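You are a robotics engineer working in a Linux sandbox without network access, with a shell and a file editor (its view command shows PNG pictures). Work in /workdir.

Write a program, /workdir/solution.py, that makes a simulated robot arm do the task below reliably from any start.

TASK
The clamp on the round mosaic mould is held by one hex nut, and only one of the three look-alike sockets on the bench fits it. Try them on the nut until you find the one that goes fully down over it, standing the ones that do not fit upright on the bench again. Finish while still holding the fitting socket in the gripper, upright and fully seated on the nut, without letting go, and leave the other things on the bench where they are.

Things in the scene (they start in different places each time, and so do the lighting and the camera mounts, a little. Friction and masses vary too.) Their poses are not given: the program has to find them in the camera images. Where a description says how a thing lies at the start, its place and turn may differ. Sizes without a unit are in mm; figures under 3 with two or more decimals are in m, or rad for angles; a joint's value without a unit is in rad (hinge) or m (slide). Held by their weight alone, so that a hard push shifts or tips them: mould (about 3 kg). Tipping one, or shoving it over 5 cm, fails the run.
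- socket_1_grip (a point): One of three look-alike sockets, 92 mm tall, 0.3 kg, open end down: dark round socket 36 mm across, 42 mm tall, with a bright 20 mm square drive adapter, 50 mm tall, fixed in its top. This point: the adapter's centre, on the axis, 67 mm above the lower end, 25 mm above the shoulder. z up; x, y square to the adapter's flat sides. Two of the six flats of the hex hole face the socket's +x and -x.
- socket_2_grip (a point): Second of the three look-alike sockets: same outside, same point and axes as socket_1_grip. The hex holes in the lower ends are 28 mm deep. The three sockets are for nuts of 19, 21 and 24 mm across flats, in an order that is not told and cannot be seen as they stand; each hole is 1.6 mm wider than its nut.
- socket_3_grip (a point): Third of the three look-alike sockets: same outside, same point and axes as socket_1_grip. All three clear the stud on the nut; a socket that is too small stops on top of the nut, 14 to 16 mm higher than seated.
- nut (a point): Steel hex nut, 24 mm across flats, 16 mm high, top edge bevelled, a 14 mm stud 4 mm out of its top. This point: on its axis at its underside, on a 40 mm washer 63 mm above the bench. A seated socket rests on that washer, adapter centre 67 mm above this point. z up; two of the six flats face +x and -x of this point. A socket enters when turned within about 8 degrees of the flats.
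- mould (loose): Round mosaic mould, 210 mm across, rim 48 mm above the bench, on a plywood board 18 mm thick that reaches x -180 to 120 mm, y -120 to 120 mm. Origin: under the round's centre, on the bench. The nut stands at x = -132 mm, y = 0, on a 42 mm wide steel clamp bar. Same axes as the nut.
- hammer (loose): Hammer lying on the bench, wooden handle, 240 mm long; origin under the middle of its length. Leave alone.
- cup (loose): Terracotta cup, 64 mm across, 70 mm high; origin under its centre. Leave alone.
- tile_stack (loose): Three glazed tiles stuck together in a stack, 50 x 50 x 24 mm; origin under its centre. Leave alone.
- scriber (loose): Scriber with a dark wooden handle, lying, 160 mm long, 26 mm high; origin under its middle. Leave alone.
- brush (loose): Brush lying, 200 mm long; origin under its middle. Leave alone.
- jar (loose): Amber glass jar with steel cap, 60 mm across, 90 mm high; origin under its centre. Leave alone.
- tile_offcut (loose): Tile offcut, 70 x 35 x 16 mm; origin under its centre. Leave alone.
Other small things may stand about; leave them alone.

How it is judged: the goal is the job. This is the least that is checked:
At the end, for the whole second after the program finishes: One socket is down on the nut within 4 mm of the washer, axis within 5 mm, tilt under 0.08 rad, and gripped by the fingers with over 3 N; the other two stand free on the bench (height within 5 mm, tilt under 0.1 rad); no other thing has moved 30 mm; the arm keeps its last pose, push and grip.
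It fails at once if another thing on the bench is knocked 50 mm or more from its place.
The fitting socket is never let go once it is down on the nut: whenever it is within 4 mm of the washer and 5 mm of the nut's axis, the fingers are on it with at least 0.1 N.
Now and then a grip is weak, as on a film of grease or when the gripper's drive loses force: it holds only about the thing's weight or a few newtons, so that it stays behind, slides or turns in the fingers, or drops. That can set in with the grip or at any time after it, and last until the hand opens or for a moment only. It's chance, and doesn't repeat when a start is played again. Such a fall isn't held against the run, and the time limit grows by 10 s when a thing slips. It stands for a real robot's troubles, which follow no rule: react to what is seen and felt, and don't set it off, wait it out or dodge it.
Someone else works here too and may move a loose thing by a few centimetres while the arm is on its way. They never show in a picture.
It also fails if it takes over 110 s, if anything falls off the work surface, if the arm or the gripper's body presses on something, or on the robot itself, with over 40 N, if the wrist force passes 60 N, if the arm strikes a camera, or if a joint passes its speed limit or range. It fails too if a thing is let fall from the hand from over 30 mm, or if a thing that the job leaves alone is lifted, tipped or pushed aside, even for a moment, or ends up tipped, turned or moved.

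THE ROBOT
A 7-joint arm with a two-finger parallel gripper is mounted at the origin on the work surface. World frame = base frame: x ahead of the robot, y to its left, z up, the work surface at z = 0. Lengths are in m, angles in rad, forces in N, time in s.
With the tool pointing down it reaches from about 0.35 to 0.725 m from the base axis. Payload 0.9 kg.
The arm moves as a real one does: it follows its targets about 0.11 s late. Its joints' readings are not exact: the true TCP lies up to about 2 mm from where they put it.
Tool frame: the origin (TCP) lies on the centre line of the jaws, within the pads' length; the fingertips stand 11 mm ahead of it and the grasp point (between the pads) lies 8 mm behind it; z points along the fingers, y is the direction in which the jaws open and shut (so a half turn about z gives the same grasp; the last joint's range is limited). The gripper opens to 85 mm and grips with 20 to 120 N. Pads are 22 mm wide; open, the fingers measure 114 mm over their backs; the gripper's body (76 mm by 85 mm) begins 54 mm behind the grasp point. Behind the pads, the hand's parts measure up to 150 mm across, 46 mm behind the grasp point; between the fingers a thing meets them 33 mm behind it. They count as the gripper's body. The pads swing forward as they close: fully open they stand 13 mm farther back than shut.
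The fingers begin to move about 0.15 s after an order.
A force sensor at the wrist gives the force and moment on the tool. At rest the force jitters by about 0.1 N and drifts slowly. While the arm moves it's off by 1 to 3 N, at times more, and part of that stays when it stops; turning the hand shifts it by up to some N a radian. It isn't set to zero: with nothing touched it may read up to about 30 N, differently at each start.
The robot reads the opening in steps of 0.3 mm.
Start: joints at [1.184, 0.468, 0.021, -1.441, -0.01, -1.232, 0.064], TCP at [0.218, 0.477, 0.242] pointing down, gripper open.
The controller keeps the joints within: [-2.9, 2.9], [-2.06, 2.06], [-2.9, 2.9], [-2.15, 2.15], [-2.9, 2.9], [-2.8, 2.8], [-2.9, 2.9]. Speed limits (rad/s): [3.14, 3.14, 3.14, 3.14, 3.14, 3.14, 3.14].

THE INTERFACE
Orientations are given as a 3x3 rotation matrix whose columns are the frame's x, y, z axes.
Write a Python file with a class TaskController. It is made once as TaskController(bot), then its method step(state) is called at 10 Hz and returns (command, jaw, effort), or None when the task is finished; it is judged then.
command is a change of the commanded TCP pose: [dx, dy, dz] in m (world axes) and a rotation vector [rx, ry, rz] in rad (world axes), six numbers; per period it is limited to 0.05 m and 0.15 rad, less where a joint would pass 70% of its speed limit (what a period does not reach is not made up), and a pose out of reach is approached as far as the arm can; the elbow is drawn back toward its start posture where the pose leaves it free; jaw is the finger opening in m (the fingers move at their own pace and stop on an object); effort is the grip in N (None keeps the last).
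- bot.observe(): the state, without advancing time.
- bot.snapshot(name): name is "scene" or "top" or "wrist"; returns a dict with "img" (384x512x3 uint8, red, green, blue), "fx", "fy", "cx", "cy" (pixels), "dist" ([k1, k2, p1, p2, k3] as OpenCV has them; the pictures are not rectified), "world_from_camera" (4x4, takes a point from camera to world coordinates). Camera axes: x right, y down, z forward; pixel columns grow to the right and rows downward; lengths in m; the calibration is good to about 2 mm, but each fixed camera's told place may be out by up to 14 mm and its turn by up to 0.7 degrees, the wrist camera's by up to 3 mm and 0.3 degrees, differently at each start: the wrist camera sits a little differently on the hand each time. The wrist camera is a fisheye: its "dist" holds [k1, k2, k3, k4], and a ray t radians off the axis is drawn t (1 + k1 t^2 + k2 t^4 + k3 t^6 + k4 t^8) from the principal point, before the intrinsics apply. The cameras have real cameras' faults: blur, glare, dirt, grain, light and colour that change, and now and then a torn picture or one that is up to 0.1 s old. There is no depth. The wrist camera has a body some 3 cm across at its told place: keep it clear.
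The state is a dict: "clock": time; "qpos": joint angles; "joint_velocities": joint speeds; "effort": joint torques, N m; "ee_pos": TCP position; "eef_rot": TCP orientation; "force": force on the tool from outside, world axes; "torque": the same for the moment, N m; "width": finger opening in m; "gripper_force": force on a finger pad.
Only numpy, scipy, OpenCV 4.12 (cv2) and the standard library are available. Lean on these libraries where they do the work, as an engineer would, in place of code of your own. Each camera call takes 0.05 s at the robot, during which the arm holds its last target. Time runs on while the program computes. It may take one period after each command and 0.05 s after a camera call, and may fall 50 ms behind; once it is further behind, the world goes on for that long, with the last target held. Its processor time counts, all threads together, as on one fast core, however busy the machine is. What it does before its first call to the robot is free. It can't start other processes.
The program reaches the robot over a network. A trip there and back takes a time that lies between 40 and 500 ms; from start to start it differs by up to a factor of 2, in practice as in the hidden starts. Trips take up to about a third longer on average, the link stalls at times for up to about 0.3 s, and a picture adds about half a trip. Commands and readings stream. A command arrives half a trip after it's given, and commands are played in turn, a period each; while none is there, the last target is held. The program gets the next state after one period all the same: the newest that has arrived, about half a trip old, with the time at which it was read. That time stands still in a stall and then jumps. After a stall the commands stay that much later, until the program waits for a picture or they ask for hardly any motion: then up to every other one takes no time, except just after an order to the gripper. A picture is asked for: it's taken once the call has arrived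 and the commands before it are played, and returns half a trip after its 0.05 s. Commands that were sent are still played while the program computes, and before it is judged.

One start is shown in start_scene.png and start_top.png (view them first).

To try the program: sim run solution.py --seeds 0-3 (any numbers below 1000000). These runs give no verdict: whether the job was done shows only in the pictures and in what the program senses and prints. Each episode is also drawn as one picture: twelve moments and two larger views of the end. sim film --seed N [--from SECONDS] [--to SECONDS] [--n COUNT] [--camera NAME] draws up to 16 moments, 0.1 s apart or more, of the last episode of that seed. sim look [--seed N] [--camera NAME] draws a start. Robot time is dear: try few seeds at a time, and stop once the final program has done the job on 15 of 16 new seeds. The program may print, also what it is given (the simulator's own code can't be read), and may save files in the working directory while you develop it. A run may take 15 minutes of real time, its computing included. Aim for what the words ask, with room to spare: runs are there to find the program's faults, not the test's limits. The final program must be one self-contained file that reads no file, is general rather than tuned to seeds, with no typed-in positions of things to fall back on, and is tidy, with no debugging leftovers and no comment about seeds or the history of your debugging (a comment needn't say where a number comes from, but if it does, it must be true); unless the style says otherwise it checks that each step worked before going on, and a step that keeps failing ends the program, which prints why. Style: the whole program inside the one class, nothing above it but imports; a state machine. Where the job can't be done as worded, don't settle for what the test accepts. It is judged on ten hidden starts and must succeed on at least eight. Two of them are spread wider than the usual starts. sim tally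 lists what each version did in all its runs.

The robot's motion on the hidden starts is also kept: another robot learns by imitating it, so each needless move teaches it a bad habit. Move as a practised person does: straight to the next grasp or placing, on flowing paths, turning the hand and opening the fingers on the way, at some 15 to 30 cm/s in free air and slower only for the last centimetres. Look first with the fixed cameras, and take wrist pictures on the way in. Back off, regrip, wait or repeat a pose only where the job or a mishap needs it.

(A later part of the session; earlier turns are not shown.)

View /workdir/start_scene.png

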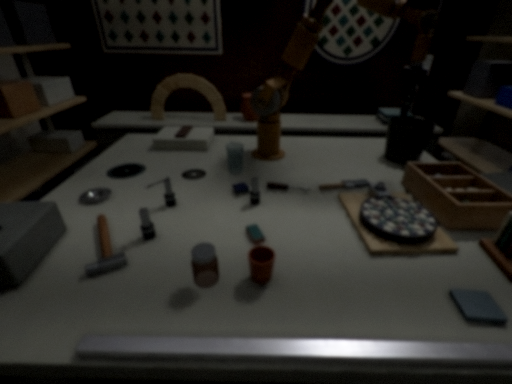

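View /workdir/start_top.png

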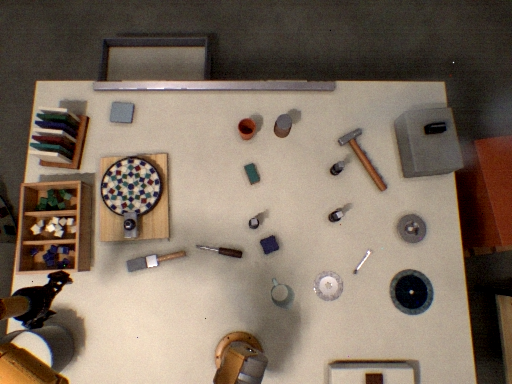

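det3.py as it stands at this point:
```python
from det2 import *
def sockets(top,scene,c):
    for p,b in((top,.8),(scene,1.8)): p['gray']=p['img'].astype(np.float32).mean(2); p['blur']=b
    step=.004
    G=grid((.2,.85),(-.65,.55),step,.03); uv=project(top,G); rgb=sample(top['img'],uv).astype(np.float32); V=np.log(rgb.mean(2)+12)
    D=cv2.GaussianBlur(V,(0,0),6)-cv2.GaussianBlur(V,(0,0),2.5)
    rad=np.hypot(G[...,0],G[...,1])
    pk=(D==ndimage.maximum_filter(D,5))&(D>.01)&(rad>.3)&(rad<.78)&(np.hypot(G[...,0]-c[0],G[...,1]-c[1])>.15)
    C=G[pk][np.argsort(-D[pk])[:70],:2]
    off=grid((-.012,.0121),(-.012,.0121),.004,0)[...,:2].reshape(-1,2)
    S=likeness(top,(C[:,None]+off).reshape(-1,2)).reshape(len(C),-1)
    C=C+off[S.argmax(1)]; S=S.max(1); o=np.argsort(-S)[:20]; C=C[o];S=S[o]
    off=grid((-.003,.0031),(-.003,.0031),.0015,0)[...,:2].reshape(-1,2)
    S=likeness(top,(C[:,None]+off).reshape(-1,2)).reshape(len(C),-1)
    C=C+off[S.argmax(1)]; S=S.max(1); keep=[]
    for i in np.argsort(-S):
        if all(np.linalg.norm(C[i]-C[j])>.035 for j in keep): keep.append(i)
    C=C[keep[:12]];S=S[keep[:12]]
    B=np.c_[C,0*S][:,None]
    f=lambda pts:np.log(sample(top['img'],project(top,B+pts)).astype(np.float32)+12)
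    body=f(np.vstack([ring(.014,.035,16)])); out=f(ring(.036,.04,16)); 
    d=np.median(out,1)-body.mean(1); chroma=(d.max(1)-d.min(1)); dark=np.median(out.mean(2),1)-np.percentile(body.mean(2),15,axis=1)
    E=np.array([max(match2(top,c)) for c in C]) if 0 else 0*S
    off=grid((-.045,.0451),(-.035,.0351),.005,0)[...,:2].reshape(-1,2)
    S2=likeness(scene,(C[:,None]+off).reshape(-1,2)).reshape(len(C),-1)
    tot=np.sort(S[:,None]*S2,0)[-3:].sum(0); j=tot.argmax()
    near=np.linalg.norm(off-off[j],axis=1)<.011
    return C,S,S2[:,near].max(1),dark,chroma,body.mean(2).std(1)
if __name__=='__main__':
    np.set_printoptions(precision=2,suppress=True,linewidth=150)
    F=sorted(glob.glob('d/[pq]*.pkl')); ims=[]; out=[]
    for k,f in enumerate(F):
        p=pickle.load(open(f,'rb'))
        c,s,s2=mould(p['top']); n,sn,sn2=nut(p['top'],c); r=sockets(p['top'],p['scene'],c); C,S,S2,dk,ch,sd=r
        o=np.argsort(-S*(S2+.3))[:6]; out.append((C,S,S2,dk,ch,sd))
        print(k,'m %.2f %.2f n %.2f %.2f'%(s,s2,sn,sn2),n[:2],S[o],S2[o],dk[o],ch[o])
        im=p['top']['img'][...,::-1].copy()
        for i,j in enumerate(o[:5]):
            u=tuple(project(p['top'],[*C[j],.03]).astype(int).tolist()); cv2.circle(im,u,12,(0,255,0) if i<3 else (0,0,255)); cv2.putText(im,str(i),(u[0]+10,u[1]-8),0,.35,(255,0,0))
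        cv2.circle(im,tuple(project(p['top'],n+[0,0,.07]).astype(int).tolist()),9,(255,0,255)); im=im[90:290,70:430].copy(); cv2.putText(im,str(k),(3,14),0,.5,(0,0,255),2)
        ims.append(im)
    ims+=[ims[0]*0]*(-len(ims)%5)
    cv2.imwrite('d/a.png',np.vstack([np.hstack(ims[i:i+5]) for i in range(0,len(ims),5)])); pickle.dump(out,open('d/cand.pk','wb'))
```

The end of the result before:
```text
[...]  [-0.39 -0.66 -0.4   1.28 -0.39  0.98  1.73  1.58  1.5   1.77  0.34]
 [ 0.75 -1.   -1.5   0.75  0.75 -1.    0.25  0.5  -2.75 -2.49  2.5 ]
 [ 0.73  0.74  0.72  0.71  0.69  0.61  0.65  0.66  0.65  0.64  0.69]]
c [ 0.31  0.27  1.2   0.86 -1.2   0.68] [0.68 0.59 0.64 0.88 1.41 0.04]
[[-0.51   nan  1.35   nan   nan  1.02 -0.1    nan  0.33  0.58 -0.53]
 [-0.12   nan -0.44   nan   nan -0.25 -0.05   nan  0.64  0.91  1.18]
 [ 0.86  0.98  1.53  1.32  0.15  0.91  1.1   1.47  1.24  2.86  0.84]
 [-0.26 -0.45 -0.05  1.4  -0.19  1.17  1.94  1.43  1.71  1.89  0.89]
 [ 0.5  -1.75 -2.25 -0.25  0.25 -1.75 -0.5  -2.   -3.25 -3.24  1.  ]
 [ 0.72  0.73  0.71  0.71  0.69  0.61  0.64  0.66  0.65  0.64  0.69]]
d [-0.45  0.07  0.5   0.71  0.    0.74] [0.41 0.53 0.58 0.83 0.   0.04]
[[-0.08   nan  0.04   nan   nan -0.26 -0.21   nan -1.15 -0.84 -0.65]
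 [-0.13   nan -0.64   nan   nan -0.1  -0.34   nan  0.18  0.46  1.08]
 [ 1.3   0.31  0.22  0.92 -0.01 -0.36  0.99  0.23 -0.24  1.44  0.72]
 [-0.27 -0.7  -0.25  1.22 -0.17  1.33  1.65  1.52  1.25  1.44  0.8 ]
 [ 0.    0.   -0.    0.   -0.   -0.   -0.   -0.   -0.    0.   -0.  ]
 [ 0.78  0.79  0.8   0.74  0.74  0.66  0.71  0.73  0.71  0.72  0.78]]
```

```bash
cd /workdir; cat > solution.py <<'E'
from types import SimpleNamespace

import cv2
import numpy as np
from scipy import ndimage
from scipy.spatial.transform import Rotation


class TaskController:
    """Tries the sockets on the nut one by one and ends holding the one that seats.

    A state machine: each state is a generator that yields one hand pose per period and returns
    the name of the next state (None ends the program). A pose is (x, y, z, yaw), tool pointing down.

        survey -> choose -> approach -> grasp -> carry -> try_on -> finish
                    ^                                       |
                    +--------------- put_down <- lift_off <-+

    A socket that slips is put down and gripped anew; one that leaves the fingers goes to recover.
    """

    # Heights above the bench, m.
    WASHER_Z = 0.063
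    STUD_Z = 0.083
    ON_NUT_Z = 0.078        # lower end of a socket that stands on top of the nut
    ENTERED_Z = 0.071       # a lower end below this has gone over the nut
    GRIP_Z = 0.061          # TCP above the socket's lower end
    LOOK_Z = 0.16
    CARRY_Z = 0.175

    OPEN = 0.042            # m
    GRIP = 60.0             # N
    SPEED = 0.28            # m/s
    ACCEL = 0.8             # m/s^2
    TURN_RADIUS = 0.2       # m of path that one radian of turning counts for
    PERIOD = 0.1            # s
    DEADLINE = 106.0        # s

    def __init__(self, bot):
        cv2.setNumThreads(1)
        self.bot = bot
        self.machine = self.run()
        self.now = None         # newest robot state
        self.pose = None        # commanded pose
        self.rotation = None    # commanded orientation
        self.jaw = 0.085
        self.mount = None       # wrist camera in the tool frame, as told
        self.nut = None
        self.sockets = []
        self.spares = []        # weaker socket candidates from the top camera
        self.pots = []          # centres of tall round things: cup, jar
        self.socket = None      # the one being worked on
        self.held = None        # its lower end in the tool frame
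        self.rest_force = None
        self.second_round = False
        self.faults = {}

    # ------------------------------------------------------------------ state machine

    def step(self, state):
        self.now = state
        if self.pose is None:
            self.take_measured_pose()
        pose = next(self.machine, None)
        if pose is None:
            return None
        rotation = self.hand_rotation(pose)
        turn = Rotation.from_matrix(rotation @ self.rotation.T).as_rotvec()
        command = np.r_[pose[:3] - self.pose[:3], turn]
        self.pose, self.rotation = np.array(pose), rotation
        return command, self.jaw, self.GRIP

    def run(self):
        state = "survey"
        while state:
            if state == "choose" and self.now["clock"] > self.DEADLINE - 8:
                state = self.give_up("no time left to try another socket")
            else:
                state = yield from getattr(self, state)()

    def give_up(self, why):
        print("Giving up:", why)

    def retry(self, why, state, limit=3):
        """Counts a fault and goes on with state, or ends the program if the fault keeps coming."""
        self.faults[why] = self.faults.get(why, 0) + 1
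        if self.faults[why] > limit:
            return self.give_up(f"{why}, {self.faults[why]} times")
        print(f"{self.now['clock']:.1f} s: {why}")
        return state

    def survey(self):
        """Finds the nut, the sockets and their tall neighbours with the top camera."""
        wrist = self.bot.snapshot("wrist")
        hand = np.eye(4)
        hand[:3, :3], hand[:3, 3] = self.now["eef_rot"], self.now["ee_pos"]
        self.mount = np.linalg.inv(hand) @ wrist["world_from_camera"]

        top = self.bot.snapshot("top")
        centre = self.find_mould(top)
        nut, contrast = self.find_nut(top, centre)
        places, merit = self.find_sockets(top, centre)
        unclear = len(places) < 3 or merit[2] < 0.15
        if contrast < 0.04 or len(places) < 3 or (unclear and not self.faults):
            yield from self.wait(2)
            return self.retry("the top camera does not show the nut and three sockets", "survey", 5)
        self.nut = SimpleNamespace(pos=nut, yaw=self.bearing(centre - nut), measured=False)
        self.sockets = [SimpleNamespace(pos=p, home=p, yaw=None, grip_yaw=None, stop=None) for p in places[:3]]
        self.spares = list(places[3:])
        self.pots = self.find_pots(top, places[:3])
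        return "choose"

    def choose(self):
        """Takes the untried socket nearest the nut; if none is left, allows one more round."""
        yield from ()
        if all(s.stop is not None for s in self.sockets):
            if self.second_round:
                return self.give_up("no socket went down over the nut in two rounds")
            self.second_round = True
            self.socket = min(self.sockets, key=lambda s: (s is self.socket, s.stop))
            for s in self.sockets:
                s.stop = None
        else:
            self.socket = self.next_socket()
        return "approach"

    def approach(self):
        """Moves over the socket, opening on the way, and measures it with the wrist camera."""
        s = self.socket
        yaw = self.socket_heading(s.pos) if s.yaw is None else self.grasp_yaw(s)
        over = self.behind(s.pos, yaw, 0.01, s.pos[2] + self.LOOK_Z)
        self.jaw = self.OPEN
        yield from self.move(self.route(over, rise=self.LOOK_Z), blend=0.045)
        for reach in (0.05, 0.09):
            picture, _ = yield from self.look()
            if self.locate_socket(picture, s, reach):
                return "grasp"
        if s.stop is not None or not self.spares:
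            return self.retry("the socket is not where it should be", "approach", 1)
        s.pos, s.yaw = self.spares.pop(0), None
        return self.retry("no socket at the place the top camera gave", "choose")

    def grasp(self):
        """Comes down around the adapter, turning to its flats, and closes on it."""
        s = self.socket
        yaw = self.grasp_yaw(s)
        if s.pos[2] == 0:
            s.home, s.grip_yaw = s.pos, yaw
        above, grip = (np.r_[s.pos[:2], s.pos[2] + z, yaw] for z in (0.122, self.GRIP_Z))
        yield from self.move([above, grip], blend=0.015, slow=(0.025, 0.1))
        if not (yield from self.close(s.pos[2])):
            yield from self.release()
            return self.retry("no firm grip on the adapter", "approach", 4)
        return "carry" if s.stop is None else "lift_off"

    def carry(self):
        """Brings the socket to just short of the nut, where one picture shows them both."""
        nut = self.nut
        yaw = self.nearest(nut.yaw, np.pi / 6, self.bearing(nut.pos) + 0.55)
        view = self.behind(nut.pos, yaw, 0.05 if nut.measured else 0.06, self.CARRY_Z)
        if not (yield from self.move(self.route(view, rise=self.CARRY_Z), abort=self.grip_failing)):
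            return self.retry("the grip gave way", "put_down", 5)
        for _ in range(3):
            picture, hand = yield from self.look(settle=1)
            if self.grip_failing():
                return self.retry("the grip gave way", "put_down", 5)
            held = self.locate_held(picture, hand)
            pos, yaw, score = self.match(picture, self.nut_edges, nut.pos, nut.yaw, 0.055, turn=0.13)
            if score > 0.3:
                nut.pos, nut.yaw, nut.measured = pos, yaw, True
            if held is not None and np.abs(held - self.held).max() > 0.005:
                return self.retry("the socket moved in the fingers", "put_down", 4)
            if (pos - hand[:3, 3]) @ hand[:3, 0] < 0.037 or score <= 0.3:
                return self.retry("no clear view of the nut", "carry", 5)
            if held is not None and score > 0.42:
                self.held = self.at_known_depth(held)
                self.rest_force = self.bot.observe()["force"]
                return "try_on"
        return self.retry("socket and nut are not both seen clearly", "put_down")

    def try_on(self):
        """Presses the socket onto the nut at the two turns, 30 degrees apart, at which it may fit.

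        The square adapter does not show which pair of its sides the flats of the hole face.
        """
        s, nut = self.socket, self.nut
        yaw = self.nearest(nut.yaw, np.pi / 6, self.pose[3])
        xy = (nut.pos - self.hand_rotation([0, 0, 0, yaw]) @ self.held)[:2]
        above, near = (np.r_[xy, self.held[2] + self.STUD_Z + dz, yaw] for dz in (0.013, -0.0005))
        yield from self.move([above, near], blend=0.02, slow=(0.008, 0.04))
        stops = []
        for twist in (0, np.copysign(np.pi / 6, s.grip_yaw - yaw)):
            if twist:
                eased = np.r_[self.now["ee_pos"] + [0, 0, 0.002], yaw]
                yield from self.move([eased, eased + [0, 0, 0, twist]], blend=0.003)
            yield from self.press(self.WASHER_Z)
            if self.empty():
                return self.retry("the socket left the fingers", "recover")
            if self.lower_end() < self.ENTERED_Z + 0.003:
                yield from self.measure_slide()
                if self.lower_end() < self.WASHER_Z + 0.005:
                    return "finish"
            stops.append(self.lower_end())
        last_one = all(o.stop is not None for o in self.sockets if o is not s)
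        if (last_one or min(stops) > self.STUD_Z - 0.001) and self.faults.get("the socket sits badly", 0) < 2:
            return self.retry("the socket sits badly", "carry")
        s.stop = min(stops)
        return "lift_off"

    def finish(self):
        """Ends with the socket held down on the washer."""
        for _ in range(20):
            if self.now["gripper_force"] > 3 and not self.empty():
                print(f"{self.now['clock']:.1f} s: the socket is seated and held")
                return None
            yield self.pose
        return self.give_up("the socket is seated but the fingers do not hold it")

    def lift_off(self):
        """Renews a failing grip while the misfit still stands on the nut."""
        if self.grip_failing():
            z = self.lower_end()
            yield from self.release()
            yield from self.move([np.r_[self.now["ee_pos"][:2], z + self.GRIP_Z, self.pose[3]]])
            yield from self.close(z)
            return self.retry("the grip gave way on the nut", "lift_off")
        return "put_down"

    def put_down(self):
        """Stands the socket where it came from, checking on the way in how it hangs."""
        s = self.socket
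        over = np.r_[s.home[:2], self.CARRY_Z, s.grip_yaw]
        if np.linalg.norm(self.pose[:2] - over[:2]) > 0.01:
            yield from self.move(self.route(over, rise=self.CARRY_Z), blend=0.03, abort=self.empty)
        picture, hand = yield from self.look()
        held = self.locate_held(picture, hand)
        if held is None and not self.empty():
            picture, hand = yield from self.look(settle=2)
            held = self.locate_held(picture, hand)
        if self.empty():
            return self.retry("the socket left the fingers", "recover", 4)
        self.rest_force = self.bot.observe()["force"]
        following = self.next_socket()
        if following and following is not s and np.linalg.norm(following.pos - s.home) < 0.2:
            self.locate_socket(picture, following, 0.035)

        if held is not None and np.abs(held - self.held).max() < 0.005:
            yield from self.move([np.r_[over[:2], self.held[2] - 0.0005, over[3]]], slow=(0.008, 0.05))
        else:
            self.held = np.r_[0, 0, self.GRIP_Z + 0.035] if held is None else held
            yield from self.move([np.r_[over[:2], self.held[2] + 0.006, over[3]]], slow=(0.008, 0.05))
            if not (yield from self.press(0)) and not self.empty():
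                return self.retry("the socket does not touch the bench", "put_down", 2)
        dropped = self.empty()
        yield from self.release()
        s.pos, s.yaw = s.home, s.grip_yaw
        if dropped:
            return self.retry("the socket left the fingers", "recover", 4)
        return "approach" if s.stop is None else "choose"

    def recover(self):
        """Looks for a lost socket where it last stood."""
        s = self.socket
        self.jaw = self.OPEN
        on_nut = np.r_[self.nut.pos[:2], self.ON_NUT_Z]
        s.pos = min((s.home, on_nut), key=lambda p: np.linalg.norm(p[:2] - self.pose[:2]))
        over = self.behind(s.pos, self.pose[3], 0.01, s.pos[2] + self.LOOK_Z)
        yield from self.move(self.route(over, rise=self.LOOK_Z), blend=0.03)
        picture, _ = yield from self.look()
        if self.locate_socket(picture, s, 0.05):
            return "grasp"
        return self.give_up("the socket is lost")

    # ------------------------------------------------------------------ planning

    def next_socket(self):
        untried = [s for s in self.sockets if s.stop is None]
        return min(untried, key=lambda s: np.linalg.norm(s.pos - self.nut.pos), default=None)

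    def socket_heading(self, pos):
        """A hand yaw over the bench that has the camera leading the way to the nut."""
        return self.bearing(pos) + 0.9

    def grasp_yaw(self, s):
        """The nearer of the adapter's two grasps, unless a tall neighbour is in the fingers' way."""
        heading = self.socket_heading(s.pos)
        first = self.nearest(s.yaw, np.pi / 2, heading)
        second = first + np.copysign(np.pi / 2, heading - 0.5 - first)
        things = [(o.pos, 0.014) for o in self.sockets if o is not s] + [(p, 0.032) for p in self.pots]

        def room(yaw):
            local = [(np.abs((p - s.pos) @ self.yaw_matrix(yaw))[:2], r) for p, r in things]
            return min(np.linalg.norm(np.maximum(p - [0.014, 0.043], 0)) - r for p, r in local)

        return second if room(first) < min(0.012, room(second) - 0.003) else first

    def route(self, goal, rise):
        """Waypoints to goal: up to the height rise first, and not too close to the robot's base."""
        points = [goal]
        middle = (self.pose + goal) / 2
        middle[2] = max(middle[2], rise)
        radius = np.hypot(*middle[:2])
        if radius < 0.42 and np.linalg.norm(goal[:2] - self.pose[:2]) > 0.2:
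            middle[:2] *= 0.42 / radius
            points.insert(0, middle)
        if self.pose[2] < rise - 0.005 and np.linalg.norm(goal[:2] - self.pose[:2]) > 0.002:
            points.insert(0, np.r_[self.pose[:2], rise, self.pose[3]])
        return points

    @staticmethod
    def behind(pos, yaw, distance, z):
        return np.array([pos[0] - distance * np.cos(yaw), pos[1] - distance * np.sin(yaw), z, yaw])

    @staticmethod
    def bearing(v):
        return np.arctan2(v[1], v[0])

    @staticmethod
    def nearest(angle, period, wanted):
        return angle + period * np.round((wanted - angle) / period)

    @staticmethod
    def yaw_matrix(yaw):
        c, s = np.cos(yaw), np.sin(yaw)
        return np.array([[c, -s, 0], [s, c, 0], [0, 0, 1]])

    def hand_rotation(self, pose):
        return self.yaw_matrix(pose[3]) * [1, -1, -1]

    # ------------------------------------------------------------------ motion and touch

    def take_measured_pose(self):
        self.rotation = self.now["eef_rot"]
        self.pose = np.r_[self.now["ee_pos"], self.bearing(self.rotation[:, 0])]

    def wait(self, periods):
        for _ in range(periods):
            yield self.pose

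    def move(self, waypoints, blend=0.055, slow=(0, 0), abort=None):
        """Flows through the waypoints; slow is (distance before the end, speed there).

        Returns False after braking early because abort() came true.
        """
        scale = np.array([1, 1, 1, self.TURN_RADIUS])
        corners = np.array([self.pose, *waypoints]) * scale
        path, u = [corners[:1]], np.linspace(0, 1, 25)[:, None]
        for a, b, c in zip(corners, corners[1:], corners[2:]):
            enter, leave = (b + d * min(0.5, blend / (np.linalg.norm(d) + 1e-9)) for d in (a - b, c - b))
            path.append((1 - u) ** 2 * enter + 2 * u * (1 - u) * b + u ** 2 * leave)
        path = np.vstack(path + [corners[-1:]])
        along = np.r_[0, np.cumsum(np.linalg.norm(np.diff(path, axis=0), axis=1))]
        if along[-1] < 1e-4:
            return True

        def at(distance):
            return np.stack([np.interp(distance, along, column) for column in path.T], -1)

        s, ds = np.linspace(0, along[-1], int(along[-1] / 0.002) + 5, retstep=True)
        bend = np.linalg.norm(np.gradient(np.gradient(at(s), ds, axis=0), ds, axis=0), axis=1)
        limit = np.minimum(self.SPEED ** 2, 1.2 * self.ACCEL / (bend + 1e-9))
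        limit[s > s[-1] - slow[0]] = slow[1] ** 2
        limit[[0, -1]] = 0
        speed = np.sqrt((limit + 2 * self.ACCEL * np.abs(s[:, None] - s)).min(axis=1))
        time = np.r_[0, np.cumsum(2 * ds / (speed[1:] + speed[:-1]))]
        marks = np.interp(np.linspace(0, time[-1], int(time[-1] / self.PERIOD) + 2), time, s)
        for done, mark in zip(marks, marks[1:]):
            if abort and abort():
                for share in (0.6, 0.85):
                    yield at(done + share * (mark - done)) / scale
                return False
            yield at(mark) / scale
        return True

    def look(self, settle=0):
        """Takes a wrist picture; returns it with the hand's pose at that moment."""
        yield from self.wait(settle)
        picture = self.bot.snapshot("wrist")
        hand = picture["world_from_camera"] @ np.linalg.inv(self.mount)
        if np.linalg.norm(hand[:3, 3] - self.pose[:3]) > 0.02:
            yield from self.wait(8)
            if np.linalg.norm(self.now["ee_pos"] - self.pose[:3]) > 0.004:
                self.take_measured_pose()
            picture = self.bot.snapshot("wrist")
            hand = picture["world_from_camera"] @ np.linalg.inv(self.mount)
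        self.now = self.bot.observe()
        return picture, hand

    def close(self, stands_at):
        """Grips the adapter of a socket whose lower end is at stands_at; True if the grip is firm."""
        self.jaw = 0.0
        firm = set()
        for _ in range(18):
            yield self.pose
            if self.grip_failing() or self.now["width"] > 0.0215:
                firm.clear()
                continue
            firm.add(self.now["clock"])
            if len(firm) == 2:
                break
        self.held = np.array([0, 0, self.now["ee_pos"][2] - stands_at])
        return len(firm) == 2

    def release(self):
        self.jaw = self.OPEN
        for _ in range(15):
            yield self.pose
            if self.now["width"] > 0.024:
                return

    def empty(self):
        return self.now["width"] < 0.016

    def grip_failing(self):
        return self.empty() or self.now["gripper_force"] < self.GRIP / 2

    def lower_end(self):
        return self.now["ee_pos"][2] - self.held[2]

    def press(self, floor):
        """Lowers the socket, yielding sideways, until it rests under a light push; True if it does.

        The target never leads the measured height by more than a few millimetres, which bounds
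        the force whatever the delay. floor is the lowest surface the socket can meet.
        """
        push, lead = 8.0, 0.0035
        origin, heights = self.pose.copy(), {}
        for _ in range(120):
            force, z = self.now["force"] - self.rest_force, self.now["ee_pos"][2]
            heights[self.now["clock"]] = z
            recent = list(heights.values())[-4:]
            still = len(recent) == 4 and np.ptp(recent) < 0.0003
            if still and force[2] > 0.75 * push:
                return True
            if self.empty() or self.lower_end() < floor - 0.015:
                return False
            if still and force[2] < 3:
                lead = min(lead + 0.0002, 0.006)

            pose = self.pose.copy()
            lowest = z - lead
            if floor < self.lower_end() < min(self.ENTERED_Z + 0.002, floor + 0.02) and force[2] < 3:
                lowest = min(lowest, floor + self.held[2])
            if force[2] < 3:
                pose[2] = min(pose[2], max(pose[2] - 0.002, lowest))
            else:
                pose[2] -= np.clip(0.00003 * (push + 1 - force[2]), -0.0005, 0.0005)
            sideways = np.linalg.norm(force[:2])
            if sideways > 1.5:
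                pose[:2] += 0.00005 * min(sideways - 1, 8) * force[:2] / sideways
                pose[:2] = np.clip(pose[:2], origin[:2] - 0.004, origin[:2] + 0.004)
            yield pose
        return False

    # ------------------------------------------------------------------ wrist camera

    def locate_socket(self, picture, s, reach):
        """Updates the place and turn of the upright socket s; False if it is not seen."""
        others = [o for o in self.sockets if o is not s]
        known = [o.pos for o in others if o.yaw is not None]
        pos, yaw, score = self.match(picture, self.socket_edges, s.pos, 0, reach, turn=np.pi / 4, avoid=known)
        if score < 0.48:
            return False
        for o in others:
            if o.yaw is None and np.linalg.norm(o.pos - pos) < min(0.03, np.linalg.norm(s.pos - pos)):
                o.pos = s.pos
        s.pos, s.yaw = pos, yaw
        return True

    def locate_held(self, picture, hand, span=(0.009, 0.003), around=(0, 0)):
        """The lower end of the socket in the fingers, in the tool frame, or None if it is not seen."""
        rotation, tcp = hand[:3, :3], hand[:3, 3]
        yaw = self.bearing(rotation[:, 0])
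        edges = self.edge_map(picture, tcp - [0, 0, 0.02], 0.07, 0.0005, 0.0007)
        held = np.r_[around, self.GRIP_Z + 0.012]
        for half, step in (((*span, 0.025), 0.001), (np.minimum((*span, 1), 0.0012), 0.0003)):
            shifts = self.lattice(half, step)
            model = self.placed(self.held_edges, edges.eye, tcp + rotation @ held, yaw)
            scores = self.edge_score(edges, model, shifts @ rotation.T)
            held = held + shifts[scores.argmax()]
        return held if scores.max() > 0.42 else None

    def at_known_depth(self, held):
        """Slides a sighting of the held socket along its ray to the depth known from the grasp."""
        ray = held - self.mount[:3, 3]
        return held + ray / ray[2] * (self.held[2] - held[2])

    def measure_slide(self):
        """Corrects the socket's place in the hand if the push has shoved it up between the fingers."""
        for _ in range(2):
            picture, hand = yield from self.look()
            held = self.locate_held(picture, hand, span=(0, 0), around=self.held[:2])
            if held is not None:
                if abs(held[2] - self.held[2]) > 0.003:
                    self.held = held
                return

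    def match(self, picture, model, pos, yaw, reach, turn, avoid=()):
        """Slides and turns an edge model over the bench to its best fit: position, yaw, score."""
        eye = picture["world_from_camera"][:3, 3]
        levels = ((reach, 0.002, turn, 0.13), (0.0028, 0.0007, 0.1, 0.04), (0.0008, 0.0002, 0.03, 0.01))
        for level, (half, step, half_turn, turn_step) in enumerate(levels):
            shifts = self.lattice((half, half, 0), step)
            if level == 0:
                edges = self.edge_map(picture, pos + [0, 0, 0.07], reach + 0.07, 0.001, 0.0013)
                shifts = shifts[np.linalg.norm(shifts, axis=1) <= reach]
                for other in avoid:
                    shifts = shifts[np.linalg.norm((pos + shifts - other)[:, :2], axis=1) > 0.03]
                if not len(shifts):
                    return pos, yaw, 0.0
            elif level == 1:
                edges = self.edge_map(picture, pos + [0, 0, 0.07], 0.06, 0.0004, 0.0006)
            yaws = yaw + self.lattice((half_turn,), turn_step)[:, 0]
            models = [self.placed(model, eye, pos, y)[::1 if level else 2] for y in yaws]
            scores = np.array([self.edge_score(edges, m, shifts) for m in models])
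            i, j = np.unravel_index(scores.argmax(), scores.shape)
            pos, yaw = pos + shifts[j], yaws[i]
        return pos, yaw, scores.max()

    # ------------------------------------------------------------------ top camera

    def bench_view(self, picture, step, z):
        """Log brightness on a grid over the working area at height z, with the grid's points."""
        x, y = np.meshgrid(np.arange(0.15, 0.95, step), np.arange(-0.65, 0.65, step), indexing="ij")
        points = np.stack([x, y, np.full_like(x, z)], -1)
        return self.log_colour(picture, points).mean(-1), points

    def log_colour(self, picture, points):
        return np.log(self.sample(picture["img"], self.project(picture, points)).astype(np.float32) + 12)

    def find_mould(self, picture):
        """The centre of the dark rim around the busy mosaic."""
        step = 0.003
        view, points = self.bench_view(picture, step, 0.048)
        radius = np.hypot(*np.mgrid[-42:43, -42:43]) * step

        def band(image, inner, outer):
            kernel = ((radius >= inner) & (radius < outer)).astype(np.float32)
            return cv2.filter2D(image, -1, kernel / kernel.sum())

        busy = np.abs(view - cv2.GaussianBlur(view, (0, 0), 3))
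        busy /= cv2.GaussianBlur(busy, (0, 0), 8) + 0.03
        mosaic = np.minimum(band(busy, 0, 0.05), band(busy, 0.05, 0.095)) - band(busy, 0.115, 0.125)
        rim = (band(view, 0.109, 0.117) + band(view, 0.087, 0.095)) / 2 - band(view, 0.099, 0.105)
        score = np.maximum(rim, 0) * np.maximum(mosaic, 0)
        return points.reshape(-1, 3)[score.argmax()] * [1, 1, 0]

    def find_nut(self, picture, centre):
        """The dark washer 132 mm from the mould's centre: its place on the bench, and its contrast."""
        places = centre + np.vstack([self.ring(r, 0, 360) for r in np.arange(0.124, 0.141, 0.002)])
        washer, stud, outside = (self.log_colour(picture, places[:, None] + self.ring(*ring)).mean(-1)
                                 for ring in ((0.016, 0.064, 16), (0.003, 0.083, 4), (0.025, 0.062, 16)))
        contrast = (stud.mean(1) + outside.mean(1)) / 2 - washer.mean(1) - washer.std(1)
        return places[contrast.argmax()], contrast.max()

    def find_sockets(self, picture, mould):
        """Places that look like an upright socket, best first, with their merits."""
        view, points = self.bench_view(picture, 0.004, 0.03)
        blob = cv2.GaussianBlur(view, (0, 0), 6) - cv2.GaussianBlur(view, (0, 0), 2.5)
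        reach = np.linalg.norm(points[..., :2], axis=-1)
        peaks = ((blob == ndimage.maximum_filter(blob, 5)) & (blob > 0.01) & (reach > 0.3) & (reach < 0.78)
                 & (np.linalg.norm(points - mould, axis=-1) > 0.15))
        places = points[peaks][np.argsort(-blob[peaks])[:70]] * [1, 1, 0]
        if len(places) < 5:
            return [], []
        for half, step, count in ((0.015, 0.005, 45), (0.002, 0.002, 30)):
            tried = places[:, None] + self.lattice((half, half, 0), step)
            fits = self.socket_likeness(picture, tried.reshape(-1, 3)).reshape(len(places), -1)
            best = np.argsort(-fits.max(1))[:count]
            places, shape = tried[best, fits.argmax(1)[best]], fits.max(1)[best]
        apart = np.linalg.norm(places[:, None] - places, axis=-1) > 0.03
        single = [i for i in range(len(places)) if apart[i, :i].all()]
        places, shape = places[single], shape[single]

        body, bench = (self.log_colour(picture, places[:, None] + self.ring(r, 0.037, 16)) for r in (0.014, 0.036))
        dark = np.median(bench.mean(2), 1) - np.percentile(body.mean(2), 15, axis=1)
        tint = np.ptp(np.median(bench, 1) - body.mean(1), axis=1)
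        shifts, outline = self.lattice((0.006, 0.006, 0), 0.0015), []
        for place in places:
            edges = self.edge_map(picture, place + [0, 0, 0.05], 0.06, 0.0015, 0.0015)
            models = (self.placed(self.socket_edges, edges.eye, place, yaw) for yaw in np.radians([0, 30, 60]))
            outline.append(max(self.edge_score(edges, m, shifts).max() for m in models))
        merit = (shape * outline * np.clip(dark / max(np.median(dark[:4]), 0.1), 0, 1)
                 * np.clip(1.25 - 1.5 * tint / np.maximum(dark, 0.1), 0.2, 1))
        order = np.argsort(-merit)[:6]
        return places[order], merit[order]

    def socket_likeness(self, picture, places):
        """How much of the shading around each place a dark body with a lighter adapter explains."""
        middle = places + [0, 0, 0.04]
        ray = picture["world_from_camera"][:3, 3] - middle
        ray /= np.linalg.norm(ray, axis=1, keepdims=True)
        cos = ray[:, 2:]
        sin = np.sqrt(1 - cos ** 2) + 1e-9
        across = np.cross([0, 0, 1], ray) / sin
        u, v = (m.reshape(1, -1) for m in np.meshgrid(np.linspace(-0.033, 0.033, 15), np.linspace(0, 1, 21)))
        low = -0.018 * cos - 0.014
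        high = np.maximum(0.092 * sin + 0.012 * cos, 0.042 * sin + 0.018 * cos) + 0.012
        v = low + v * (high - low)
        pixel = self.project(picture, middle)
        du, dv = ((self.project(picture, middle + 0.01 * e) - pixel) / 0.01 for e in (across, np.cross(ray, across)))
        patch = self.sample(picture["img"].astype(np.float32).mean(2),
                            pixel[:, None] + u[..., None] * du[:, None] + (v - 0.04 * sin)[..., None] * dv[:, None])
        blur = 1.6 / np.linalg.norm(du, axis=1, keepdims=True)

        def cylinder(radius, bottom, top):
            off_axis = np.hypot(u, (v - np.clip(v, bottom * sin, top * sin)) / cos)
            return np.clip(0.5 + (radius - off_axis) / blur, 0, 1)

        adapter = cylinder(0.0113, 0.042, 0.092)
        parts = np.stack([cylinder(0.018, 0, 0.042) * (1 - adapter), adapter, cylinder(0.0113, 0.092, 0.092)], 1)
        parts -= parts.mean(2, keepdims=True)
        level = patch.mean(1)
        patch -= level[:, None]
        overlap = parts @ patch[..., None]
        shade = np.linalg.solve(parts @ parts.transpose(0, 2, 1) + 0.3 * np.eye(3), overlap)[..., 0]
        explained = (shade * overlap[..., 0]).sum(1) / ((patch ** 2).sum(1) + u.size * (0.03 * level) ** 2 + 1)
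        body, top = shade[:, 0], shade[:, 1] + shade[:, 2]
        return (explained * np.clip(-body / (0.2 * level + 1), 0, 1)
                * np.clip(1 + (top - body) / (np.abs(body) + 1e-6), 0.5, 1.3) / 1.3)

    def find_pots(self, picture, places):
        """Centres of the cup's rim and the jar's cap, where they stand close to a socket."""
        pots = []
        shifts = self.lattice((0.11, 0.11, 0), 0.003)
        shifts = shifts[np.abs(np.linalg.norm(shifts, axis=1) - 0.08) < 0.03]
        for place in places:
            edges = self.edge_map(picture, place + [0, 0, 0.08], 0.15, 0.002, 0.002)
            for radius, z in ((0.032, 0.07), (0.03, 0.09)):
                model = self.arc(radius, z, 0, 2 * np.pi, 32, 0) + np.r_[place, 0, 0, 0, 0]
                scores = self.edge_score(edges, model, shifts)
                if scores.max() > 0.38:
                    pots.append(place + shifts[scores.argmax()])
        return pots

    # ------------------------------------------------------------------ edge models
    # A model is a table of points with a tangent and a polarity: +1 if dark lies to the left of
    # the tangent as seen from above, -1 if to the right, 0 if it may be either. eye is the
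    # camera's position in the thing's own frame.

    def socket_edges(self, eye):
        toward, distance = self.bearing(eye), np.hypot(*eye[:2])
        parts = [self.polygon(4, 0.02, 0.092, 7, 0)]
        shoulder = self.arc(0.018, 0.0405, 0, 2 * np.pi, 32, 1)
        rays = eye - shoulder[:, :3]
        hidden = np.zeros(len(shoulder), bool)
        for z in (0.055, 0.067, 0.08, 0.092):
            hidden |= np.abs(shoulder[:, :2] + rays[:, :2] * (z - 0.0405) / rays[:, 2:]).max(1) < 0.011
        if distance > 0.04:
            hidden |= shoulder[:, :2] @ eye[:2] / distance > 0.006
            parts += [self.arc(0.017, 0, toward - 1.2, toward + 1.2, 8, 1), self.body_sides(eye, 3)]
            parts += [self.line((x, y, 0.046), (x, y, 0.09), 5, 0) for x in (-0.01, 0.01) for y in (-0.01, 0.01)
                      if (eye[0] * np.sign(x) > 0.01) != (eye[1] * np.sign(y) > 0.01)]
        return np.vstack(parts + [shoulder[~hidden]])

    def held_edges(self, eye):
        toward = self.bearing(eye)
        parts = [self.arc(0.017, 0, toward - 1.25, toward + 1.25, 20, 1), self.body_sides(eye, 8)]
        for side in (1, -1):
            parts.append(self.line((0.01, side * 0.01, 0.052), (0.01, side * 0.01, 0.09), 4, 0))
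            parts.append(self.line((side * 0.0095, -0.007, 0.092), (side * 0.0095, 0.007, 0.092), 8, 0))
        return np.vstack(parts)

    def body_sides(self, eye, count):
        sides = []
        for side in (1, -1):
            angle = self.bearing(eye) + side * np.arccos(0.018 / np.hypot(*eye[:2]))
            x, y = 0.0177 * np.cos(angle), 0.0177 * np.sin(angle)
            sides.append(self.line((x, y, 0.003), (x, y, 0.038), count, side))
        return np.vstack(sides)

    def nut_edges(self, eye):
        left = self.bearing(eye) + np.pi / 2
        parts = [self.polygon(6, 0.024, 0.077, 3, -1)]
        for radius, top, foot, count in ((0.02, self.WASHER_Z, 0.06, 18), (0.007, self.STUD_Z, 0.079, 8)):
            parts.append(self.arc(radius, top, left, left + np.pi, count, 1))
            parts.append(self.arc(radius, foot, left - np.pi, left, count, 1))
        parts += [self.line((a, y, 0.06), (b, y, 0.06), 4, 0)
                  for y in (-0.021, 0.021) for a, b in ((0.015, 0.04), (-0.015, -0.035))]
        return np.vstack(parts)

    @staticmethod
    def arc(radius, z, start, end, count, polarity):
        a, one = start + (np.arange(count) + 0.5) / count * (end - start), np.ones(count)
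        return np.c_[radius * np.cos(a), radius * np.sin(a), z * one, -np.sin(a), np.cos(a), 0 * one, polarity * one]

    @staticmethod
    def line(start, end, count, polarity):
        start, span = np.array(start), np.subtract(end, start)
        points = start + (np.arange(count)[:, None] + 0.5) / count * span
        return np.c_[points, np.tile(np.r_[span / np.linalg.norm(span), polarity], (count, 1))]

    def polygon(self, sides, width, z, count, polarity):
        corners = self.ring(width / 2 / np.cos(np.pi / sides), z, sides)
        return np.vstack([self.line(corners[i - 1], corners[i], count, polarity) for i in range(sides)])

    def ring(self, radius, z, count):
        return self.arc(radius, z, 0, 2 * np.pi, count, 0)[:, :3]

    def placed(self, model, eye, pos, yaw):
        turn = self.yaw_matrix(yaw)
        table = model((eye - pos) @ turn)
        return np.c_[table[:, :3] @ turn.T + pos, table[:, 3:6] @ turn.T, table[:, 6]]

    # ------------------------------------------------------------------ image tools

    def edge_map(self, picture, centre, half, step, blur):
        """Contrast-normalised gradients of the picture, redrawn on the level plane through centre."""
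        count = int(np.ceil(half / step / 4))
        axis = np.arange(-count, count + 1) * 4 * step
        x, y = np.meshgrid(centre[0] + axis, centre[1] + axis)
        pixels = self.project(picture, np.stack([x, y, np.full_like(x, centre[2])], -1)).astype(np.float32)
        pixels = cv2.warpAffine(pixels, np.float32([[4, 0, 0], [0, 4, 0]]), (8 * count + 1,) * 2)
        if "grey" not in picture:
            picture["grey"] = np.sqrt(picture["img"].astype(np.float32).mean(2) + 4)
        plane = cv2.remap(picture["grey"], pixels, None, cv2.INTER_CUBIC, borderMode=cv2.BORDER_REPLICATE)
        gradient = np.dstack([cv2.Sobel(cv2.GaussianBlur(plane, (0, 0), blur / step), -1, *d) for d in ((1, 0), (0, 1))])
        size = np.hypot(gradient[..., 0], gradient[..., 1])
        gradient /= (size + np.percentile(size[::3, ::3], 80) + 1e-6)[..., None]
        return SimpleNamespace(gradient=gradient, corner=centre[:2] + axis[0], z=centre[2], step=step,
                               eye=picture["world_from_camera"][:3, 3])

    def edge_score(self, edges, model, shifts):
        """For each shift of the placed model, how well the gradients stand square to its edges."""
        eye = edges.eye

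        def on_plane(p):
            xy = eye[:2] + (p[..., :2] - eye[:2]) * ((eye[2] - edges.z) / (eye[2] - p[..., 2:]))
            return (xy - edges.corner) / edges.step

        points, polarity = model[:, :3], model[:, 6]
        tangent = on_plane(points + 1e-4 * model[:, 3:6]) - on_plane(points)
        tx, ty = (tangent / (np.linalg.norm(tangent, axis=1, keepdims=True) + 1e-9)).T
        g = self.sample(edges.gradient, on_plane(points + shifts[:, None]))
        across, along = g[..., 0] * ty - g[..., 1] * tx, g[..., 0] * tx + g[..., 1] * ty
        return (np.where(polarity == 0, np.abs(across), across * polarity) - 0.5 * np.abs(along)).mean(1)

    @staticmethod
    def lattice(halves, step):
        axes = [np.arange(-round(h / step), round(h / step) + 1) * step for h in halves]
        return np.stack(np.meshgrid(*axes), -1).reshape(-1, len(axes))

    @staticmethod
    def sample(image, pixels):
        return cv2.remap(image, pixels.astype(np.float32), None, cv2.INTER_LINEAR, borderMode=cv2.BORDER_REPLICATE)

    @staticmethod
    def project(picture, points):
        pose = picture["world_from_camera"]
        local = ((points - pose[:3, 3]) @ pose[:3, :3]).reshape(-1, 1, 3)
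        intrinsics = np.array([[picture["fx"], 0, picture["cx"]], [0, picture["fy"], picture["cy"]], [0, 0, 1]])
        dist, zero = np.array(picture["dist"], float), np.zeros(3)
        model = cv2.fisheye if len(dist) == 4 else cv2
        return model.projectPoints(local, zero, zero, intrinsics, dist)[0].reshape(points.shape[:-1] + (2,))
E
cat > t1.py <<'E'
import pickle,glob,time,cv2,numpy as np
from solution import TaskController as T
np.set_printoptions(precision=2,suppress=True,linewidth=170)
c=T(None); ims=[]
for k,f in enumerate(sorted(glob.glob('d/[pq]*.pkl'))):
    p=pickle.load(open(f,'rb')); top=p['top']; t=[time.process_time()]
    m=c.find_mould(top); t.append(time.process_time()); n,sn=c.find_nut(top,m); t.append(time.process_time()); P,W=c.find_sockets(top,m); t.append(time.process_time()); pots=c.find_pots(top,P[:3]); t.append(time.process_time())
    w=c.match(p['wrist'],c.nut_edges,n,c.bearing(m-n),.04,0)
    print(k,round(sn,2),W[:5],len(pots),np.diff(t),(w[0]-n)[:2]*1e3,round(w[2],2), np.array([np.linalg.norm(P[:3]-q,axis=1).min() for q in pots])*1e3)
    im=top['img'][...,::-1].copy(); px=lambda q:tuple(c.project(top,np.array(q)).astype(int).tolist())
    for q in P[:3]: cv2.circle(im,px(q+[0,0,.03]),12,(0,255,0))
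    for q in pots: cv2.circle(im,px(q+[0,0,.08]),11,(0,0,255))
    cv2.circle(im,px(n+[0,0,.07]),9,(255,0,255)); im=im[90:290,70:430].copy(); cv2.putText(im,str(k),(3,14),0,.5,(0,0,255),2); ims.append(im)
cv2.imwrite('d/a.png',np.vstack([np.hstack(ims[i:i+5]) for i in range(0,len(ims),5)]))
E
python3 t1.py
```

View /workdir/d/a.png

```text
0 0.24 [0.45 0.44 0.33 0.1  0.08] 4 [0.08 0.02 0.15 0.03] [ 10.5 -22.5] 0.24 [20.02 26.42 94.15 93.91]
1 0.09 [0.43 0.42 0.37 0.12 0.09] 6 [0.06 0.02 0.17 0.03] [ -9.8 -10.8] 0.29 [  5.66   7.07 106.07 104.66  57.31  54.  ]
2 0.21 [0.43 0.4  0.3  0.06 0.05] 3 [0.06 0.02 0.16 0.03] [-12.7 -12.9] 0.23 [103.62 107.54  17.03]
3 0.05 [0.42 0.28 0.23 0.05 0.03] 4 [0.06 0.02 0.15 0.03] [ 1.  -0.2] 0.32 [108.71 108.71 106.4  108.21]
4 0.41 [0.4  0.31 0.29 0.07 0.07] 6 [0.06 0.02 0.17 0.03] [ 8.  -1.4] 0.2 [ 78.23  75.72 109.86 104.96  94.87  93.96]
5 0.1 [0.43 0.38 0.29 0.09 0.07] 5 [0.06 0.02 0.15 0.03] [ 0.  -1.7] 0.18 [91.83 88.23 81.61 57.31 59.55]
6 0.3 [0.42 0.33 0.29 0.07 0.05] 4 [0.06 0.03 0.19 0.03] [ 9.3 -6.5] 0.18 [108.17 108.17 107.21 109.2 ]
7 0.14 [0.38 0.33 0.29 0.07 0.06] 5 [0.06 0.02 0.16 0.03] [ 4.5 -4.7] 0.28 [ 15.81 109.2  108.17 103.1   96.75]
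8 0.61 [0.35 0.34 0.15 0.12 0.05] 4 [0.06 0.02 0.16 0.03] [-1.2 -2. ] 0.28 [109.86 109.2  107.71 108.66]
9 0.16 [0.51 0.46 0.43 0.09 0.06] 6 [0.06 0.02 0.15 0.03] [-11.4 -11.4] 0.28 [ 93.19  90.   105.04  99.18  97.72  98.68]
10 0.18 [0.39 0.22 0.17 0.14 0.13] 4 [0.06 0.03 0.14 0.03] [18.9 -7.8] 0.45 [ 79.43  58.25 105.68 102.7 ]
11 0.29 [0.45 0.43 0.42 0.07 0.06] 4 [0.06 0.03 0.16 0.03] [ 1.1 -4.7] 0.32 [108.37 108.37  97.35  99.86]
12 0.38 [0.35 0.3  0.28 0.1  0.08] 4 [0.07 0.03 0.17 0.03] [14.   0.7] 0.31 [105.34 103.58 104.96 102.  ]
13 0.19 [0.41 0.38 0.32 0.06 0.06] 6 [0.06 0.03 0.17 0.03] [15.3 12.6] 0.25 [ 95.72  95.72 107.71 105.51  14.56  17.03]
14 0.17 [0.39 0.35 0.34 0.06 0.05] 6 [0.06 0.02 0.17 0.03] [ 13.2 -17.2] 0.21 [ 84.96  74.52  14.32  19.24 101.51 103.23]
15 0.4 [0.4  0.38 0.34 0.09 0.05] 1 [0.06 0.03 0.17 0.03] [13.7  4.3] 0.33 [18.6]
16 0.17 [0.32 0.28 0.26 0.07 0.06] 4 [0.06 0.03 0.16 0.03] [-3.3 -1.7] 0.34 [ 95.48  89.2  107.33 108.71]
17 0.17 [0.36 0.32 0.29 0.11 0.06] 6 [0.06 0.02 0.17 0.03] [  1.5 -31. ] 0.22 [ 99.86 101.51  75.    71.56  89.5   85.33]
18 0.14 [0.39 0.24 0.24 0.08 0.06] 4 [0.06 0.02 0.16 0.03] [ 4.9 -0.8] 0.21 [83.68 75.89 71.56 69.07]
19 0.54 [0.38 0.38 0.3  0.09 0.07] 6 [0.06 0.02 0.15 0.03] [1.4 8.9] 0.2 [103.1  103.58  75.24  73.05  73.54  72.45]
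20 0.18 [0.38 0.38 0.32 0.1  0.08] 4 [0.06 0.03 0.17 0.03] [ 15.1 -16.9] 0.36 [11.4  11.4  91.24 94.2 ]
21 0.29 [0.46 0.44 0.32 0.1  0.05] 3 [0.06 0.03 0.17 0.03] [-34.8  -7. ] 0.18 [109.86 106.53  99.72]
22 0.46 [0.45 0.44 0.37 0.09 0.04] 4 [0.07 0.03 0.18 0.03] [  8.7 -10.3] 0.16 [12.   15.3  67.08 66.41]
23 0.29 [0.46 0.4  0.35 0.09 0.08] 4 [0.07 0.03 0.17 0.03] [11.1 -8.7] 0.3 [92.03 84.69 97.58 95.67]
24 0.12 [0.45 0.3  0.29 0.08 0.06] 4 [0.06 0.02 0.16 0.03] [-12.9   9.5] 0.28 [108.    18.25  14.32  16.28]
25 0.33 [0.38 0.35 0.3  0.09 0.08] 4 [0.06 0.02 0.16 0.03] [-0.9 -6. ] 0.27 [16.76 17.89 91.83 91.83]
26 0.27 [0.41 0.34 0.28 0.07 0.06] 6 [0.06 0.03 0.17 0.03] [-10.5 -20.5] 0.25 [ 74.25  70.43 105.51  96.05 105.68 105.17]
27 0.16 [0.54 0.44 0.3  0.06 0.05] 2 [0.06 0.03 0.16 0.03] [-5.8 -6.1] 0.24 [75.06 75.06]
28 0.21 [0.37 0.35 0.32 0.07 0.05] 3 [0.06 0.03 0.17 0.03] [ 7.3 -5.9] 0.26 [69.53 67.18 67.88]
29 0.17 [0.42 0.38 0.34 0.07 0.07] 5 [0.06 0.03 0.16 0.03] [ -5.9 -11.2] 0.19 [ 67.42 109.2  103.45  69.26  51.  ]
30 0.31 [0.37 0.37 0.33 0.08 0.04] 4 [0.06 0.03 0.16 0.03] [ -9.5 -22. ] 0.26 [15.52 19.03 14.87 17.03]
31 0.31 [0.35 0.35 0.2  0.07 0.06] 2 [0.06 0.03 0.17 0.03] [-4.5  1.3] 0.22 [78.52 67.88]
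32 0.22 [0.33 0.32 0.26 0.09 0.07] 5 [0.06 0.03 0.16 0.03] [4.7 2.5] 0.26 [78.19 91.24 87.82 87.05 76.9 ]
33 0.39 [0.35 0.32 0.16 0.07 0.07] 5 [0.06 0.03 0.18 0.03] [  8.9 -18.1] 0.23 [92.61 87.21 10.82 13.42 18.25]
34 0.38 [0.4  0.35 0.25 0.12 0.07] 3 [0.06 0.03 0.16 0.03] [-11.4 -10.7] 0.21 [20.25 69.97 66.07]
35 0.46 [0.32 0.3  0.29 0.08 0.07] 4 [0.06 0.03 0.17 0.03] [4.2 3.3] 0.23 [109.04 108.66  97.67  87.21]
36 0.37 [0.38 0.37 0.27 0.1  0.08] 2 [0.06 0.03 0.16 0.03] [ 4.3 -3.2] 0.27 [95.67 97.58]
37 0.33 [0.35 0.31 0.29 0.06 0.06] 2 [0.06 0.03 0.17 0.03] [ -7.6 -18.2] 0.25 [84.   75.06]
38 0.41 [0.33 0.33 0.25 0.06 0.06] 2 [0.06 0.03 0.16 0.03] [ 2.1 -3.5] 0.15 [107.54 109.2 ]
39 0.41 [0.34 0.34 0.27 0.08 0.07] 2 [0.06 0.03 0.17 0.03] [7.5 4.5] 0.28 [80.5 72.5]
```

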